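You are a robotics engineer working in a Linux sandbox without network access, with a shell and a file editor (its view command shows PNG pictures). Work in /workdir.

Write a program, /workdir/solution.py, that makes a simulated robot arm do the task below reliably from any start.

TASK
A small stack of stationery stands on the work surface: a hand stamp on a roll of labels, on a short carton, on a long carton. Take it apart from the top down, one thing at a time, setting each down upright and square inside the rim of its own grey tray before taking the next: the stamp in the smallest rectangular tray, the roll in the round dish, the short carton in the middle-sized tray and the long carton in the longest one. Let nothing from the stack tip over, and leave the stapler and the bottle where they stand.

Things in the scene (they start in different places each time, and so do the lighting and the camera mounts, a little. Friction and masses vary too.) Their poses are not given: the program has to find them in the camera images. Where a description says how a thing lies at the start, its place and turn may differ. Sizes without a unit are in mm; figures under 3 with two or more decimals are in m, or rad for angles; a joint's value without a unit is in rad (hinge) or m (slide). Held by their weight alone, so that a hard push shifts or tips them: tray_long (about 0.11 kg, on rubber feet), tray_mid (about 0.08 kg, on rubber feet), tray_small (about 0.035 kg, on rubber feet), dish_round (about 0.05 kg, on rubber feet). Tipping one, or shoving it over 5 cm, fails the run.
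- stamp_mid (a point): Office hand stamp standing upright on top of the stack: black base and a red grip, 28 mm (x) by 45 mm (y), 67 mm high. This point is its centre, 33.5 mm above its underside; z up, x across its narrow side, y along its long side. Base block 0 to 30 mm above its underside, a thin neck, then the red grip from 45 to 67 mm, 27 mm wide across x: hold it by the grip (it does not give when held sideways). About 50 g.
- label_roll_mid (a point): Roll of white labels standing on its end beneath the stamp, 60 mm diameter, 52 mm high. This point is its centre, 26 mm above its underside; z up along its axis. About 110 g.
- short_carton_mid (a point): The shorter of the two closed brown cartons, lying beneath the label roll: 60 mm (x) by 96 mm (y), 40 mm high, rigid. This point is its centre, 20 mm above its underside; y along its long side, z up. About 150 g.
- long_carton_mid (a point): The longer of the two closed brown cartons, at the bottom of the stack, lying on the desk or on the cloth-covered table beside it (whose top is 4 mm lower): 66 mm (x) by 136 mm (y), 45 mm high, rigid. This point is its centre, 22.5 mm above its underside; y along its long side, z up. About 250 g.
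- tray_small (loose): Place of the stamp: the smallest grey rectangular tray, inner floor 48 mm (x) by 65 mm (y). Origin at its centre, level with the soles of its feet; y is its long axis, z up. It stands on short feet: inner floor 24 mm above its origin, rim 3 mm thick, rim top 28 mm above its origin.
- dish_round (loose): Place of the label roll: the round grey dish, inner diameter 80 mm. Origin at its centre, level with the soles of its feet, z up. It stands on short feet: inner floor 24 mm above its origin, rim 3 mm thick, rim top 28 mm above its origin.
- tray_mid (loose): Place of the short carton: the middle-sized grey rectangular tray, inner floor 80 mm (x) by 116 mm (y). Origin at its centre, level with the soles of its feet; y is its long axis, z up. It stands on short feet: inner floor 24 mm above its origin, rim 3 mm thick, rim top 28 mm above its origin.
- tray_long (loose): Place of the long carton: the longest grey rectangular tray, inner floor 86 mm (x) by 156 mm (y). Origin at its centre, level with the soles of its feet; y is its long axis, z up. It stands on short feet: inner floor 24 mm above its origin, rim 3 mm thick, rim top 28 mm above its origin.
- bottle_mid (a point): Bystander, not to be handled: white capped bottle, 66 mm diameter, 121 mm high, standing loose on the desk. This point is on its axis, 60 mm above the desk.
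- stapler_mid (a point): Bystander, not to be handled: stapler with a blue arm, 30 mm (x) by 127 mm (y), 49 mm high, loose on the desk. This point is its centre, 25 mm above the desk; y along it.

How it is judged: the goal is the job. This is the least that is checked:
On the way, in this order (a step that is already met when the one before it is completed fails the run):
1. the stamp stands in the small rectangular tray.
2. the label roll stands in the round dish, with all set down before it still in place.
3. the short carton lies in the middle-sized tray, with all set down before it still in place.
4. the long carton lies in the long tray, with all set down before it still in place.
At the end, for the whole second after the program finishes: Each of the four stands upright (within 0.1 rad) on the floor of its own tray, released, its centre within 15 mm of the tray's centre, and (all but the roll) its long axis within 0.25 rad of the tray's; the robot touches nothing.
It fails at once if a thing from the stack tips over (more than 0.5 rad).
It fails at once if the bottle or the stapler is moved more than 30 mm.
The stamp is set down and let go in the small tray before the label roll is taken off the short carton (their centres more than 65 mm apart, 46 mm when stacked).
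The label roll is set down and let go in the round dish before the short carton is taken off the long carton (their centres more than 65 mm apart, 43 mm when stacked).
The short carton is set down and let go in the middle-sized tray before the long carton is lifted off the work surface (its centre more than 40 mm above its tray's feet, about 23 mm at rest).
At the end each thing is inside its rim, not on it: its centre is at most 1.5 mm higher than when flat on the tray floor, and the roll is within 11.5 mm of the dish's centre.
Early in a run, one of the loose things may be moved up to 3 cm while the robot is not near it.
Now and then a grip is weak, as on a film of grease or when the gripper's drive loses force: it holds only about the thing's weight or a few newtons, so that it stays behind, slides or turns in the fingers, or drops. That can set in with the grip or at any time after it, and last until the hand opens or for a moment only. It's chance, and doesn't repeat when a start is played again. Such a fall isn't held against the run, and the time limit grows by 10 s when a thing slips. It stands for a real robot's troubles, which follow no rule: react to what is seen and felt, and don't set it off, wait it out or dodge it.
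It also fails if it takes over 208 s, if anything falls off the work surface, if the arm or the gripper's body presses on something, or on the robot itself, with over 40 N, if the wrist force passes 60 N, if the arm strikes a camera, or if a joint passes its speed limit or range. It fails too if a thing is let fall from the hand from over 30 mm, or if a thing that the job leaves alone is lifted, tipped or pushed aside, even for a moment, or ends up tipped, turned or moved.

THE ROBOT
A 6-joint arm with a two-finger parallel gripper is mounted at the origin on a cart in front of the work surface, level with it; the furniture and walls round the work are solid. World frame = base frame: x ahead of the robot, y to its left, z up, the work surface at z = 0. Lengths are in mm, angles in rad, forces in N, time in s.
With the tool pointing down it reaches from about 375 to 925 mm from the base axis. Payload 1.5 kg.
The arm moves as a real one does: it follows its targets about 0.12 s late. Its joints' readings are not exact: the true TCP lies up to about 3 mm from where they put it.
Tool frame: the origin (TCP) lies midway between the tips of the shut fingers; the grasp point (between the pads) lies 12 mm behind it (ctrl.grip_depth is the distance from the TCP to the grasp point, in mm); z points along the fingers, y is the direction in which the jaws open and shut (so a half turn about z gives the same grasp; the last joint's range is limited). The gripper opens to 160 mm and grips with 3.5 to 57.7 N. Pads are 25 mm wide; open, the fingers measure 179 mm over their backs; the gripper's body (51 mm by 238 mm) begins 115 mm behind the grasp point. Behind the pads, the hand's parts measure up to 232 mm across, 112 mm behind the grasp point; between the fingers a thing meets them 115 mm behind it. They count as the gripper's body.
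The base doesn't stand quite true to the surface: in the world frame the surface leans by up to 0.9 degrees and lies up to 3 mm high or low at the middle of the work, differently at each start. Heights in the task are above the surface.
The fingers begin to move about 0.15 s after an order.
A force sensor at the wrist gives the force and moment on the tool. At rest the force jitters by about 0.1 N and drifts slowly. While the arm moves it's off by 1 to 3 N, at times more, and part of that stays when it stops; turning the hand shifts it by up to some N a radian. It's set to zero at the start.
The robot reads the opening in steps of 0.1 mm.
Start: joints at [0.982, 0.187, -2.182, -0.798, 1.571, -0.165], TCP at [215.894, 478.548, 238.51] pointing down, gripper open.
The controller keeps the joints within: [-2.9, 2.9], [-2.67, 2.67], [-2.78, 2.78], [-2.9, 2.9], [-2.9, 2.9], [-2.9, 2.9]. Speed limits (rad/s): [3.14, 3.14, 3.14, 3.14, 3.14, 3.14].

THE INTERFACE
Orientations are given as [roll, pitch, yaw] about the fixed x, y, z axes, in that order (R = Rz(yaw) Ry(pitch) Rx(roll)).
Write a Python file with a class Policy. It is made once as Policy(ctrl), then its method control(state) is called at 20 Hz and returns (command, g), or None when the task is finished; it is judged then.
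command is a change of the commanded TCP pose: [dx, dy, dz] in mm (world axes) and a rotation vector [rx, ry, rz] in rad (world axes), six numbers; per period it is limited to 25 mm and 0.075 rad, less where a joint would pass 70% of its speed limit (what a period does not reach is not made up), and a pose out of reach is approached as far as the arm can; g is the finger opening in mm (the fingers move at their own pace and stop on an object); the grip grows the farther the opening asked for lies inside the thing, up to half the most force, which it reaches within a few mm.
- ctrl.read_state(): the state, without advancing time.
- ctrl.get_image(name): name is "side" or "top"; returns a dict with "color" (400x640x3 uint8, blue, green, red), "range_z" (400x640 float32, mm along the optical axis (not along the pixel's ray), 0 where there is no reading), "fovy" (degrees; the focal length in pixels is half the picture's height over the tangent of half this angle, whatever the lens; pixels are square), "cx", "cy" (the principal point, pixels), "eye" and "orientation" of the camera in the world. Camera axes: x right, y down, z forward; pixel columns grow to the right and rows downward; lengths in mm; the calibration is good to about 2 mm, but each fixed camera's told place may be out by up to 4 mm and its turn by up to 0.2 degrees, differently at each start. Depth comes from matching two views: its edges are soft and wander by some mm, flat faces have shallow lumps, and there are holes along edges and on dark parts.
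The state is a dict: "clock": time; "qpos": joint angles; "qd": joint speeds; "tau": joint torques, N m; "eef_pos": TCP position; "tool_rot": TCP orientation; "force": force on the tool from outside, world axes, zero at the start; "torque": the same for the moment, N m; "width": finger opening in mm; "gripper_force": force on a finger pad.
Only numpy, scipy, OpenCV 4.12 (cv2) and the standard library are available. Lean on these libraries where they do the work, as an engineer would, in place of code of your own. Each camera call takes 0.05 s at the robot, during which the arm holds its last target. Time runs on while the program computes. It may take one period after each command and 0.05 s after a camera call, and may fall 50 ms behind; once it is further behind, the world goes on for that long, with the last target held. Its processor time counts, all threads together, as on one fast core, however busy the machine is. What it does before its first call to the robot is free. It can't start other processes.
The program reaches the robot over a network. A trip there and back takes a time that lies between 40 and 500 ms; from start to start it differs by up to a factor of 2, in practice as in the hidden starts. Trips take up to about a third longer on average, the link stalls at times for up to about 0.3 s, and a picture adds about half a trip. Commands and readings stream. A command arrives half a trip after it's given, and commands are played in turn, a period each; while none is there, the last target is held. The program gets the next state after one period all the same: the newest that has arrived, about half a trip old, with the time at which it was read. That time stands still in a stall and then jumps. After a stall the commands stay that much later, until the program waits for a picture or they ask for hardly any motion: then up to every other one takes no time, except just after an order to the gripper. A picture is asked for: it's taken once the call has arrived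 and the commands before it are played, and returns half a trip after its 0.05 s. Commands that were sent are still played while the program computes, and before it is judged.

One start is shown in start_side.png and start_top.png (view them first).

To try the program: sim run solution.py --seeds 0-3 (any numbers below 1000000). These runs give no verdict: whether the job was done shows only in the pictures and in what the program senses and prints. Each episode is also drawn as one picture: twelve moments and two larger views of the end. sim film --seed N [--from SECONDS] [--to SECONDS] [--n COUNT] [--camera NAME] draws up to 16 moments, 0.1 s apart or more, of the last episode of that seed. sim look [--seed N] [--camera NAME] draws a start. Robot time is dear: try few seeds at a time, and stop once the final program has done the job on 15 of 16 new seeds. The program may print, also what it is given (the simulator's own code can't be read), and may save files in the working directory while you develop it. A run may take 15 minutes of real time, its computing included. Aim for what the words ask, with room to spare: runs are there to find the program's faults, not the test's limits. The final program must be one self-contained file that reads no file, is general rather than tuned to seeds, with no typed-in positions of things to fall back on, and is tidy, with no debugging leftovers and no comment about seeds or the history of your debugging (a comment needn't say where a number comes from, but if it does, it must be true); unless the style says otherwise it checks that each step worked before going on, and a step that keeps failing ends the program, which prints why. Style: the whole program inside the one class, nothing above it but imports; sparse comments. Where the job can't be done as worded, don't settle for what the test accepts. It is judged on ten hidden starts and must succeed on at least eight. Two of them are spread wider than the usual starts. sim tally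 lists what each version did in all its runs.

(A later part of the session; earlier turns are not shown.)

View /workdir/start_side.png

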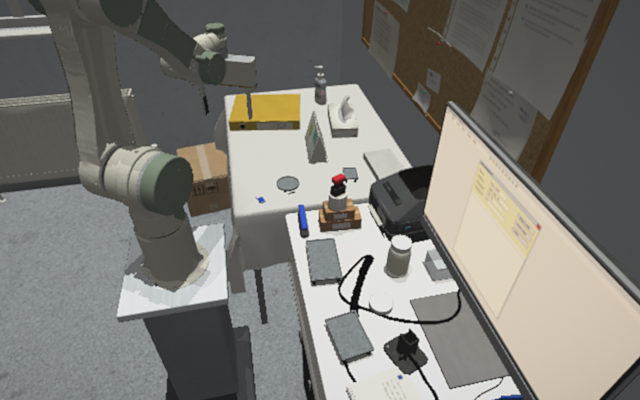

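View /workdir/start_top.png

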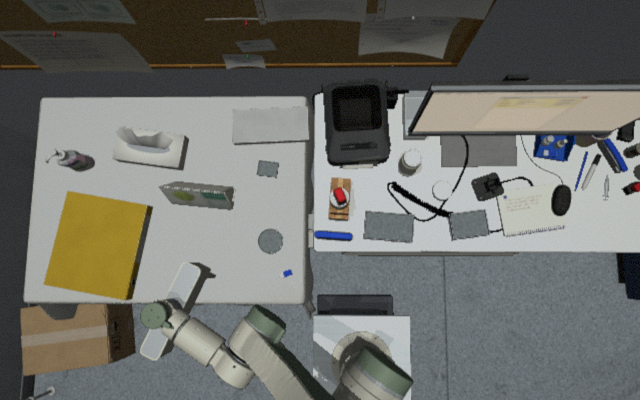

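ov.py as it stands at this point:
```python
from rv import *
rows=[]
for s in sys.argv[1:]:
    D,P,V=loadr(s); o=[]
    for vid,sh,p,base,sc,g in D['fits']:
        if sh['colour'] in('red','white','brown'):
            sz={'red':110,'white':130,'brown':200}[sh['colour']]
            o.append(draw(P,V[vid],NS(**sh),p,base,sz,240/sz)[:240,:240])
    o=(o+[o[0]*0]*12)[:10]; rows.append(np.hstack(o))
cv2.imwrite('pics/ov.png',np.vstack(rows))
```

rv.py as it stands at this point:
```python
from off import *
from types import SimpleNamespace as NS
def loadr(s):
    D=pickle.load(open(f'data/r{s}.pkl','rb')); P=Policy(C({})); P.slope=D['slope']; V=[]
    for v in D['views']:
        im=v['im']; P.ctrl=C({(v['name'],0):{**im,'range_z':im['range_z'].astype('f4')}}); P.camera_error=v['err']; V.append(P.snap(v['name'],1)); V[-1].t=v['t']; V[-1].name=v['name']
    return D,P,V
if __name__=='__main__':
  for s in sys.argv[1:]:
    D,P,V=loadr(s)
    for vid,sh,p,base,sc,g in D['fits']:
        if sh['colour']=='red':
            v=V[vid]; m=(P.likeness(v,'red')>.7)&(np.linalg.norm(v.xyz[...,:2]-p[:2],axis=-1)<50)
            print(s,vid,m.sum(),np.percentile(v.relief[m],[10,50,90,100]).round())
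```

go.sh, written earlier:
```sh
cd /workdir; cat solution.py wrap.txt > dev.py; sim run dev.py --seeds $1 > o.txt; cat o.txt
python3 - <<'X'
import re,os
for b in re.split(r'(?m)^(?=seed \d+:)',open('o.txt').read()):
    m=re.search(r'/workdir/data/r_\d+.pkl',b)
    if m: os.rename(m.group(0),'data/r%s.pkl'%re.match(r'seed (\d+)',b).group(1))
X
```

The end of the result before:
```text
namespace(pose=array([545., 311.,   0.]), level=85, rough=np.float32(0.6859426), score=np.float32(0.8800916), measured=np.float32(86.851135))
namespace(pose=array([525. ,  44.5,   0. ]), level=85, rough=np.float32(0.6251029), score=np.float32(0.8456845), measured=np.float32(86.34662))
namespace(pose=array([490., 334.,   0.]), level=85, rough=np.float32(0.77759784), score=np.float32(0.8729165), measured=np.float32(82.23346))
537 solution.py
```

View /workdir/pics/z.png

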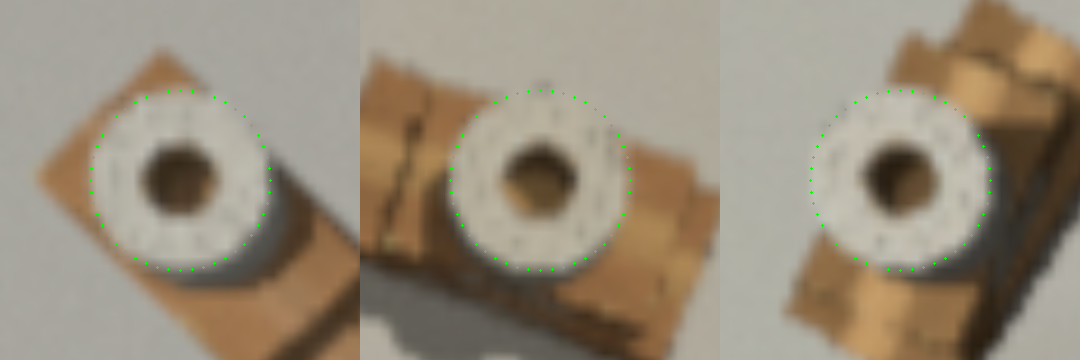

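```bash
cd /workdir; bash go.sh 2-5; python3 ov.py 2 3 4 5
```

View /workdir/pics/ov.png

```text
seed 2: ran (110.6 s, 1.95 s of it while the program computed)
  peaks (forces smoothed over 0.04 s; joint_speed as a share of its limit): {'wrist_N': 8.92, 'joint_speed': 0.63}
  printed:
       2.9 cal [4. 0. 0.] 0.48
       6.3   find stamp ([487.5, 333.0, 2.72], 137, 0.62, 0.87, 135)
       6.3   plan room 88 span 27 tip 43 yaws -0.42 -1.69 [ 476. -122.   63.]
    stamp: weak grip, gripping again
      28.1   down dz 4.1 w 26.4 gf 28.9 peak 8.1 end 8.0 [ 0.2 -0.3]
      34.6   find stamp ([476.19, -122.29, 1.46], 24, 0.79, 1.08, 25)
      34.6   offset [-0.3 -0.2] turn 0.00
    stamp: in its tray, 10.2 mm from the rim
      34.6   find label roll ([490.0, 334.0, 0.0], 85, 0.79, 0.87, 83)
      34.6   plan room 53 span 60 tip 18 yaws 1.57 1.57 [350. 440.  42.]
      54.0   down dz -0.0 w 59.6 gf 28.9 peak 9.6 end 9.6 [-0.   0.4]
      58.1   find label roll ([351.47, 439.92, 0.0], 24, 0.74, 0.86, 20)
      58.1   offset [ 1.  -0.1] turn 0.00
    label roll: in its tray, 9.0 mm from the rim
      58.1   find short carton ([491.0, 334.0, 2.73], 45, 0.82, 0.7, 42)
      58.1   plan room 28 span 60 tip 13 yaws 2.73 1.39 [ 475. -254.   32.]
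      77.5   down dz 3.4 w 59.8 gf 28.8 peak 7.2 end 7.2 [ 0.1 -0.3]
      83.0   find short carton ([474.56, -256.76, 1.38], 24, 0.9, 0.77, 23)
      83.0   offset [-2.3  0. ] turn -0.01
    short carton: in its tray, 7.4 mm from the rim
      83.0   find long carton ([497.0, 331.0, 2.59], 0, 0.86, 0.83, -4)
      83.0   plan room 30 span 136 tip 14 yaws 1.02 -0.16 [558.  18.  36.]
     102.5   down dz 3.4 w 135.8 gf 28.8 peak 8.4 end 8.4 [ 0.2 -0. ]
     107.5   find long carton ([557.68, 17.98, 1.4], 24, 0.9, 0.8, 27)
     107.5   offset [-0.7  0.7] turn -0.01
    long carton: in its tray, 8.6 mm from the rim
    All four things are in their trays.
    /workdir/data/r_1799222058201287812.pkl
seed 3: ran (106.55 s, 1.84 s of it while the program computed)
  peaks (forces smoothed over 0.04 s; joint_speed as a share of its limit): {'wrist_N': 7.14, 'joint_speed': 0.57}
  printed:
       2.7 cal [ 1.5 -3.   0. ] 0.41
       5.8   find stamp ([527.5, 95.5, 0.6], 137, 0.63, 0.98, 136)
       5.8   plan room 65 span 27 tip 43 yaws 0.60 1.59 [444. 352.  63.]
      25.5   down dz -1.5 w 26.4 gf 28.8 peak 6.2 end 6.2 [0.2 0.2]
      29.5   find stamp ([442.15, 352.75, 1.58], 24, 0.75, 1.0, 24)
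      29.5   offset [0.3 1.8] turn -0.00
    stamp: in its tray, 8.6 mm from the rim
      29.5   find label roll ([527.5, 95.0, 0.0], 85, 0.7, 0.83, 85)
      29.5   plan room 26 span 60 tip 18 yaws 1.31 1.31 [ 469. -260.   40.]
      50.8   down dz -6.0 w 59.6 gf 28.8 peak 7.8 end 7.8 [-0.2 -0.1]
      56.2   find label roll ([467.15, -259.01, 0.0], 24, 0.5, 0.88, 27)
      56.2   offset [-1.9  1. ] turn 0.00
    label roll: in its tray, 7.9 mm from the rim
      56.2   find short carton ([532.5, 96.0, 0.11], 45, 0.78, 0.7, 43)
      56.2   plan room 30 span 60 tip 13 yaws 0.11 1.43 [330. 309.  31.]
      75.6   down dz -1.3 w 60.0 gf 28.6 peak 4.8 end 4.0 [0.  0.2]
      79.5   find short carton ([330.05, 308.68, 1.46], 24, 0.89, 0.74, 26)
      79.5   offset [-0.4  0.4] turn 0.03
    short carton: in its tray, 8.2 mm from the rim
      79.5   find long carton ([528.0, 96.0, 0.12], 0, 0.85, 0.84, -1)
      79.5   plan room 37 span 66 tip 14 yaws 0.12 1.59 [476. -92.  36.]
      99.0   down dz -0.2 w 65.8 gf 28.8 peak 3.5 end 2.8 [ 0.2 -0.1]
     103.9   find long carton ([475.22, -91.09, 1.58], 24, 0.89, 0.69, 27)
     103.9   offset [1.4 0.7] turn -0.01
    long carton: in its tray, 8.3 mm from the rim
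    All four things are in their trays.
    /workdir/data/r_1799222041196520293.pkl
seed 4: ran (135.58 s, 2.01 s of it while the program computed)
  peaks (forces smoothed over 0.04 s; joint_speed as a share of its limit): {'wrist_N': 9.94, 'joint_speed': 0.62}
  printed:
       2.8 cal [-7.5 -4.   0. ] 0.1
       6.1   find stamp ([540.0, 72.0, 1.15], 137, 0.76, 1.06, 137)
       6.1   plan room 82 span 27 tip 43 yaws 1.15 1.55 [318. 398.  65.]
      27.6   down dz -2.6 w 26.4 gf 28.8 peak 7.3 end 7.3 [0.3 0.1]
      31.4   find stamp ([324.23, 397.59, 1.55], 24, 0.67, 1.06, 22)
      31.4   offset [-0.3 -5.7] turn -0.00
    stamp: in its tray, 4.7 mm from the rim
      31.4   find label roll ([540.5, 73.0, 0.0], 85, 0.83, 0.84, 84)
      31.4   plan room 36 span 60 tip 18 yaws 1.57 1.57 [458. -80.  41.]
      52.2   down dz -4.3 w 59.6 gf 28.8 peak 10.5 end 10.3 [-0.3  0.2]
      57.2   find label roll ([459.87, -78.42, 0.0], 24, 0.5, 0.89, 27)
      57.2   offset [2.4 1.1] turn 0.00
    label roll: in its tray, 7.4 mm from the rim
      57.2   find short carton ([535.0, 91.5, 1.37], 45, 0.86, 0.64, 44)
      57.2   plan room 19 span 60 tip 22 yaws 1.37 1.45 [ 530. -208.   45.]
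      75.0   down dz 2.7 w 59.9 gf 28.8 peak 3.1 end 3.1 [-0.1 -0.3]
      80.3   find short carton ([529.9, -220.79, 1.46], 24, 0.92, 0.87, 28)
      80.3   offset [-13.2  -1.4] turn 0.00
    short carton: not clear inside its tray, taking it again
      80.3   plan room 22 span 60 tip 22 yaws 1.46 1.45 [ 530. -208.   45.]
    short carton: weak grip, gripping again
     100.8   down dz -0.7 w 59.8 gf 28.8 peak 4.1 end 2.1 [ 0.3 -0. ]
     106.2   find short carton ([531.81, -209.5, 1.45], 24, 0.88, 0.84, 23)
     106.2   offset [-1.8 -2. ] turn -0.01
    short carton: in its tray, 7.6 mm from the rim
     106.2   find long carton ([541.0, 72.5, 1.36], 0, 0.88, 0.82, 0)
     106.2   plan room 32 span 136 tip 14 yaws -0.21 -0.17 [604. 309.  34.]
     128.2   down dz -4.0 w 135.8 gf 28.8 peak 5.6 end 5.6 [0.4 0. ]
     132.7   find long carton ([606.36, 312.51, 1.4], 24, 0.9, 0.88, 25)
     132.7   offset [ 3.8 -1.2] turn -0.00
    long carton: in its tray, 6.1 mm from the rim
    All four things are in their trays.
    /workdir/data/r_1799222090560418641.pkl
seed 5: ran (119.5 s, 2.26 s of it while the program computed)
  peaks (forces smoothed over 0.04 s; joint_speed as a share of its limit): {'wrist_N': 7.87, 'joint_speed': 0.51}
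  printed:
       3.0 cal [1. 0. 0.] 0.19
       6.2   find stamp ([517.0, 311.0, 2.57], 137, 0.73, 0.94, 132)
       6.2   plan room 61 span 27 tip 43 yaws -0.57 -1.69 [340. 392.  68.]
      25.0   down dz 1.4 w 26.6 gf 28.5 peak 7.3 end 7.3 [0.  0.4]
      31.2   find stamp ([342.05, 390.88, 1.5], 24, 0.81, 1.05, 24)
      31.2   offset [-0.9 -2.2] turn 0.04
    stamp: in its tray, 7.5 mm from the rim
      31.2   find label roll ([515.0, 310.5, 0.0], 85, 0.8, 0.86, 86)
      31.2   plan room 44 span 60 tip 18 yaws 1.57 1.57 [ 436. -276.   36.]
      52.0   down dz -1.2 w 59.6 gf 28.8 peak 8.3 end 8.2 [-0.1 -0.2]
      57.6   find label roll ([429.41, -282.72, 0.0], 24, 0.59, 0.78, 21)
      57.6   TRAY tray of the label roll [ -1.4 -11.5   0. ]
      57.6   offset [-5.7  4.8] turn 0.00
    label roll: in its tray, 2.6 mm from the rim
      57.6   find short carton ([521.0, 313.5, 0.0], 45, 0.89, 0.79, 43)
      57.6   plan room 16 span 60 tip 13 yaws 0.00 1.39 [506.  60.  35.]
    short carton: slipped out of the fingers
      70.7   find short carton ([520.42, 310.33, 0.0], 45, 0.87, 0.79, 44)
      70.7   offset [249.3  31.2] turn -1.39
    short carton: not clear inside its tray, taking it again
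      70.7   plan room 16 span 60 tip 13 yaws 0.00 1.39 [506.  60.  35.]
      87.7   down dz 4.0 w 59.8 gf 28.8 peak 3.9 end 2.5 [ 0.1 -0.2]
      92.5   find short carton ([505.15, 57.8, 1.38], 24, 0.93, 0.75, 24)
      92.5   offset [-1.8  0.5] turn -0.00
    short carton: in its tray, 8.0 mm from the rim
      92.5   find long carton ([512.5, 314.0, 3.03], 0, 0.86, 0.76, -1)
      92.5   plan room 29 span 136 tip 14 yaws 1.46 -0.09 [ 523. -124.   34.]
     111.7   down dz 3.6 w 135.8 gf 28.8 peak 7.0 end 7.0 [ 0.  -0.1]
     116.7   find long carton ([522.54, -128.57, 1.46], 24, 0.85, 0.87, 28)
     116.7   offset [-4.1  0.1] turn -0.02
    long carton: in its tray, 5.3 mm from the rim
    All four things are in their trays.
    /workdir/data/r_1799222103719969770.pkl
seed 2 drawn, picture: /workdir/pics/film_36_2.png
seed 3 drawn, picture: /workdir/pics/film_36_3.png
seed 4 drawn, picture: /workdir/pics/film_36_4.png
seed 5 drawn, picture: /workdir/pics/film_36_5.png
4 run
```

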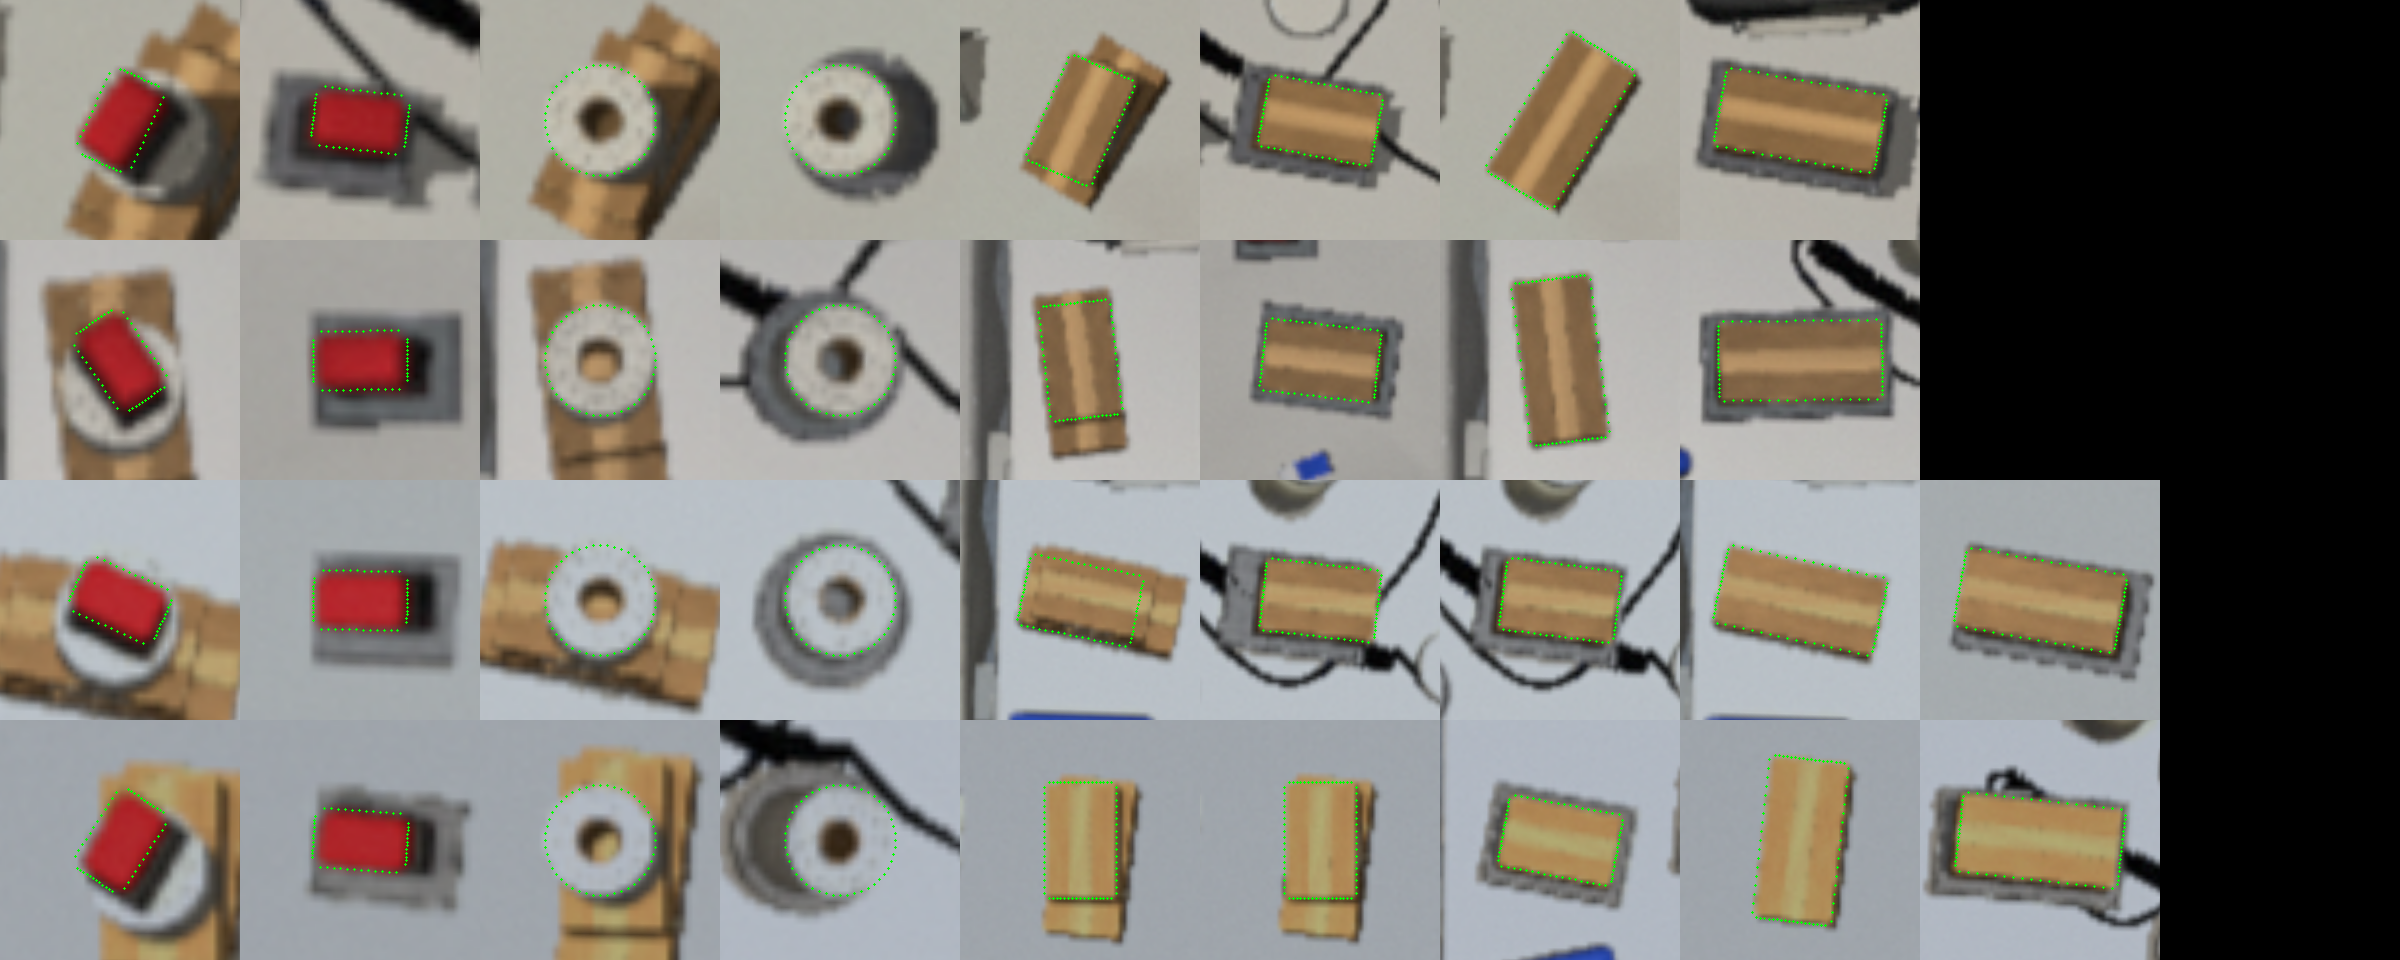

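```bash
cd /workdir; cat > v8.py <<'E'
from rv import *
o=[];o2=[]
for s in sys.argv[1:]:
    D,P,V=loadr(s)
    vid,sh,p,base,sc,g=D['fits'][0]; o.append(draw(P,V[vid],NS(**sh),p,base,260,2))
    im=D['sides'][0][2]; P.ctrl=C({('top',0):{**im,'range_z':im['range_z'].astype('f4')}}); v=P.snap('top',1)
    P.find_trays(v); a=np.array([t.pose for t in P.trays]); P.find_trays(V[1]); print(s,'first->look',(np.array([t.pose for t in P.trays])-a).round(1).tolist())
    L=D['log']
    for i in range(1,len(L)):
        if L[i][3]<L[i-1][3] and L[i][0]['eef_pos'][2]<215:
            print(' close t=%.1f'%L[i][0]['clock'],[(round(l[0]['width'],1),round(l[0]['gripper_force'])) for l in L[i+2:i+26:2]])
cv2.imwrite('pics/z.png',np.hstack(o))
E
python3 v8.py 2 3 4 5; python3 - <<'E'
from rv import *
D,P,V=loadr(5); o=[]
for vid,sh,p,base,sc,g in D['fits']:
    if sh['name'if 'name' in sh else 'colour']=='tray of the label roll': print(vid,p,sc); o.append(draw(P,V[vid],NS(**sh),p,base,160,2))
cv2.imwrite('pics/z2.png',np.hstack(o[-5:]))
E
```

View /workdir/pics/z.png

View /workdir/pics/z2.png

```text
2 first->look [[0.0, 0.5, 0.0], [0.0, 0.0, 0.0], [9.0, 24.5, 0.0], [0.5, 0.5, 0.0]]
 close t=13.7 [(52.0, 0), (36.0, 0), (28.1, 27), (28.1, 27), (28.1, 27), (26.6, 22), (26.7, 5), (26.7, 5), (34.1, 0), (38.5, 0), (39.0, 0), (39.0, 0)]
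 close t=15.9 [(26.4, 29), (26.4, 29), (26.4, 29), (26.4, 29), (26.4, 29), (26.4, 29), (26.4, 29), (26.4, 29), (26.4, 29), (26.4, 29), (26.4, 29), (26.4, 29)]
 close t=41.6 [(86.3, 0), (65.8, 0), (59.6, 29), (59.6, 29), (59.6, 29), (59.6, 29), (59.6, 29), (59.6, 29), (59.6, 29), (59.6, 29), (59.6, 29), (59.6, 29)]
 close t=64.9 [(87.8, 0), (64.1, 0), (59.8, 29), (59.8, 29), (59.8, 29), (59.8, 29), (59.8, 29), (59.8, 29), (59.8, 29), (59.8, 29), (59.8, 29), (59.8, 29)]
 close t=90.2 [(153.1, 0), (135.8, 29), (135.8, 29), (135.8, 29), (135.8, 29), (135.8, 29), (135.8, 29), (135.8, 29), (135.8, 29), (135.8, 29), (135.8, 29), (135.8, 29)]
3 first->look [[-20.0, 0.5, -0.0], [0.0, 0.0, 0.0], [0.0, -0.5, -0.0], [0.0, -0.5, 0.0]]
 close t=12.7 [(60.7, 0), (41.0, 0), (26.4, 29), (26.4, 29), (26.4, 29), (26.4, 29), (26.4, 29), (26.4, 29), (26.4, 29), (26.4, 29), (26.4, 29), (26.4, 29)]
 close t=36.1 [(89.2, 0), (75.6, 0), (59.6, 29), (59.6, 29), (59.6, 29), (59.6, 29), (59.6, 29), (59.6, 29), (59.6, 29), (59.6, 29), (59.6, 29), (59.6, 29)]
 close t=62.7 [(90.4, 0), (70.7, 0), (60.0, 29), (60.0, 29), (60.0, 29), (60.0, 29), (60.0, 29), (60.0, 29), (60.0, 29), (60.0, 29), (60.0, 29), (60.0, 29)]
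 close t=86.4 [(95.1, 0), (78.4, 0), (65.8, 29), (65.8, 29), (65.8, 29), (65.8, 29), (65.8, 29), (65.8, 29), (65.8, 29), (65.8, 29), (65.8, 29), (65.8, 29)]
4 first->look [[-9.0, 15.0, 0.0], [-0.5, 0.0, 0.0], [0.0, 0.0, 0.0], [0.0, 0.0, 0.0]]
 close t=13.5 [(53.3, 0), (34.5, 0), (26.4, 29), (26.4, 29), (26.4, 29), (26.4, 29), (26.4, 29), (26.4, 29), (26.4, 29), (26.4, 29), (26.4, 29), (26.4, 29)]
 close t=38.5 [(87.8, 0), (65.8, 0), (59.6, 29), (59.6, 29), (59.6, 29), (59.6, 29), (59.6, 29), (59.6, 29), (59.6, 29), (59.6, 29), (59.6, 29), (59.6, 29)]
 close t=63.7 [(90.4, 0), (69.0, 0), (59.9, 29), (59.9, 29), (59.9, 29), (59.9, 29), (59.9, 29), (59.9, 29), (59.9, 29), (59.9, 29), (59.9, 29), (59.9, 29)]
 close t=87.5 [(81.9, 0), (64.1, 0), (59.8, 29), (59.8, 29), (60.0, 3), (60.0, 2), (64.4, 0), (71.3, 0), (71.9, 0), (72.0, 0), (72.0, 0), (72.0, 0)]
 close t=89.3 [(65.1, 0), (59.8, 29), (59.8, 29), (59.8, 29), (59.8, 29), (59.8, 29), (59.8, 29), (59.8, 29), (59.8, 29), (59.8, 29), (59.8, 29), (59.8, 29)]
 close t=113.7 [(151.8, 0), (135.8, 29), (135.8, 29), (135.8, 29), (135.8, 29), (135.8, 29), (135.8, 29), (135.8, 29), (135.8, 29), (135.8, 29), (135.8, 29), (135.8, 29)]
5 first->look [[0.0, 0.0, 0.0], [20.5, -14.0, 0.0], [0.0, 0.0, 0.0], [0.0, 0.0, 0.0]]
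 close t=13.3 [(56.2, 0), (37.7, 0), (26.6, 28), (26.6, 28), (26.6, 28), (26.6, 28), (26.6, 28), (26.6, 28), (26.6, 28), (26.6, 28), (26.6, 28), (26.6, 28)]
 close t=37.8 [(90.4, 0), (69.0, 0), (59.6, 29), (59.6, 29), (59.6, 29), (59.6, 29), (59.6, 29), (59.6, 29), (59.6, 29), (59.6, 29), (59.6, 29), (59.6, 29)]
 close t=64.3 [(86.3, 0), (74.0, 0), (59.8, 29), (59.8, 29), (59.9, 16), (59.9, 16), (59.9, 16), (59.9, 16), (59.9, 16), (59.9, 16), (59.9, 16), (59.8, 16)]
 close t=77.0 [(85.0, 0), (65.8, 0), (59.8, 29), (59.8, 29), (59.8, 29), (59.8, 29), (59.8, 29), (59.8, 29), (59.8, 29), (59.8, 29), (59.8, 29), (59.8, 29)]
 close t=99.8 [(147.5, 0), (135.8, 29), (135.8, 29), (135.8, 29), (135.8, 29), (135.8, 29), (135.8, 29), (135.8, 29), (135.8, 29), (135.8, 29), (135.8, 29), (135.8, 29)]
1 [ 436.5 -276.     0. ] 0.9830182
1 [352.5 395.    0. ] 0.43565091
1 [762.5 401.    0. ] 0.46719515
3 [ 436.5 -276.     0. ] 0.9905394
3 [ 436.5 -276.     0. ] 0.9905394
4 [ 435. -276.    0.] 0.837773
4 [ 435.1 -287.5    0. ] 0.93227464
```

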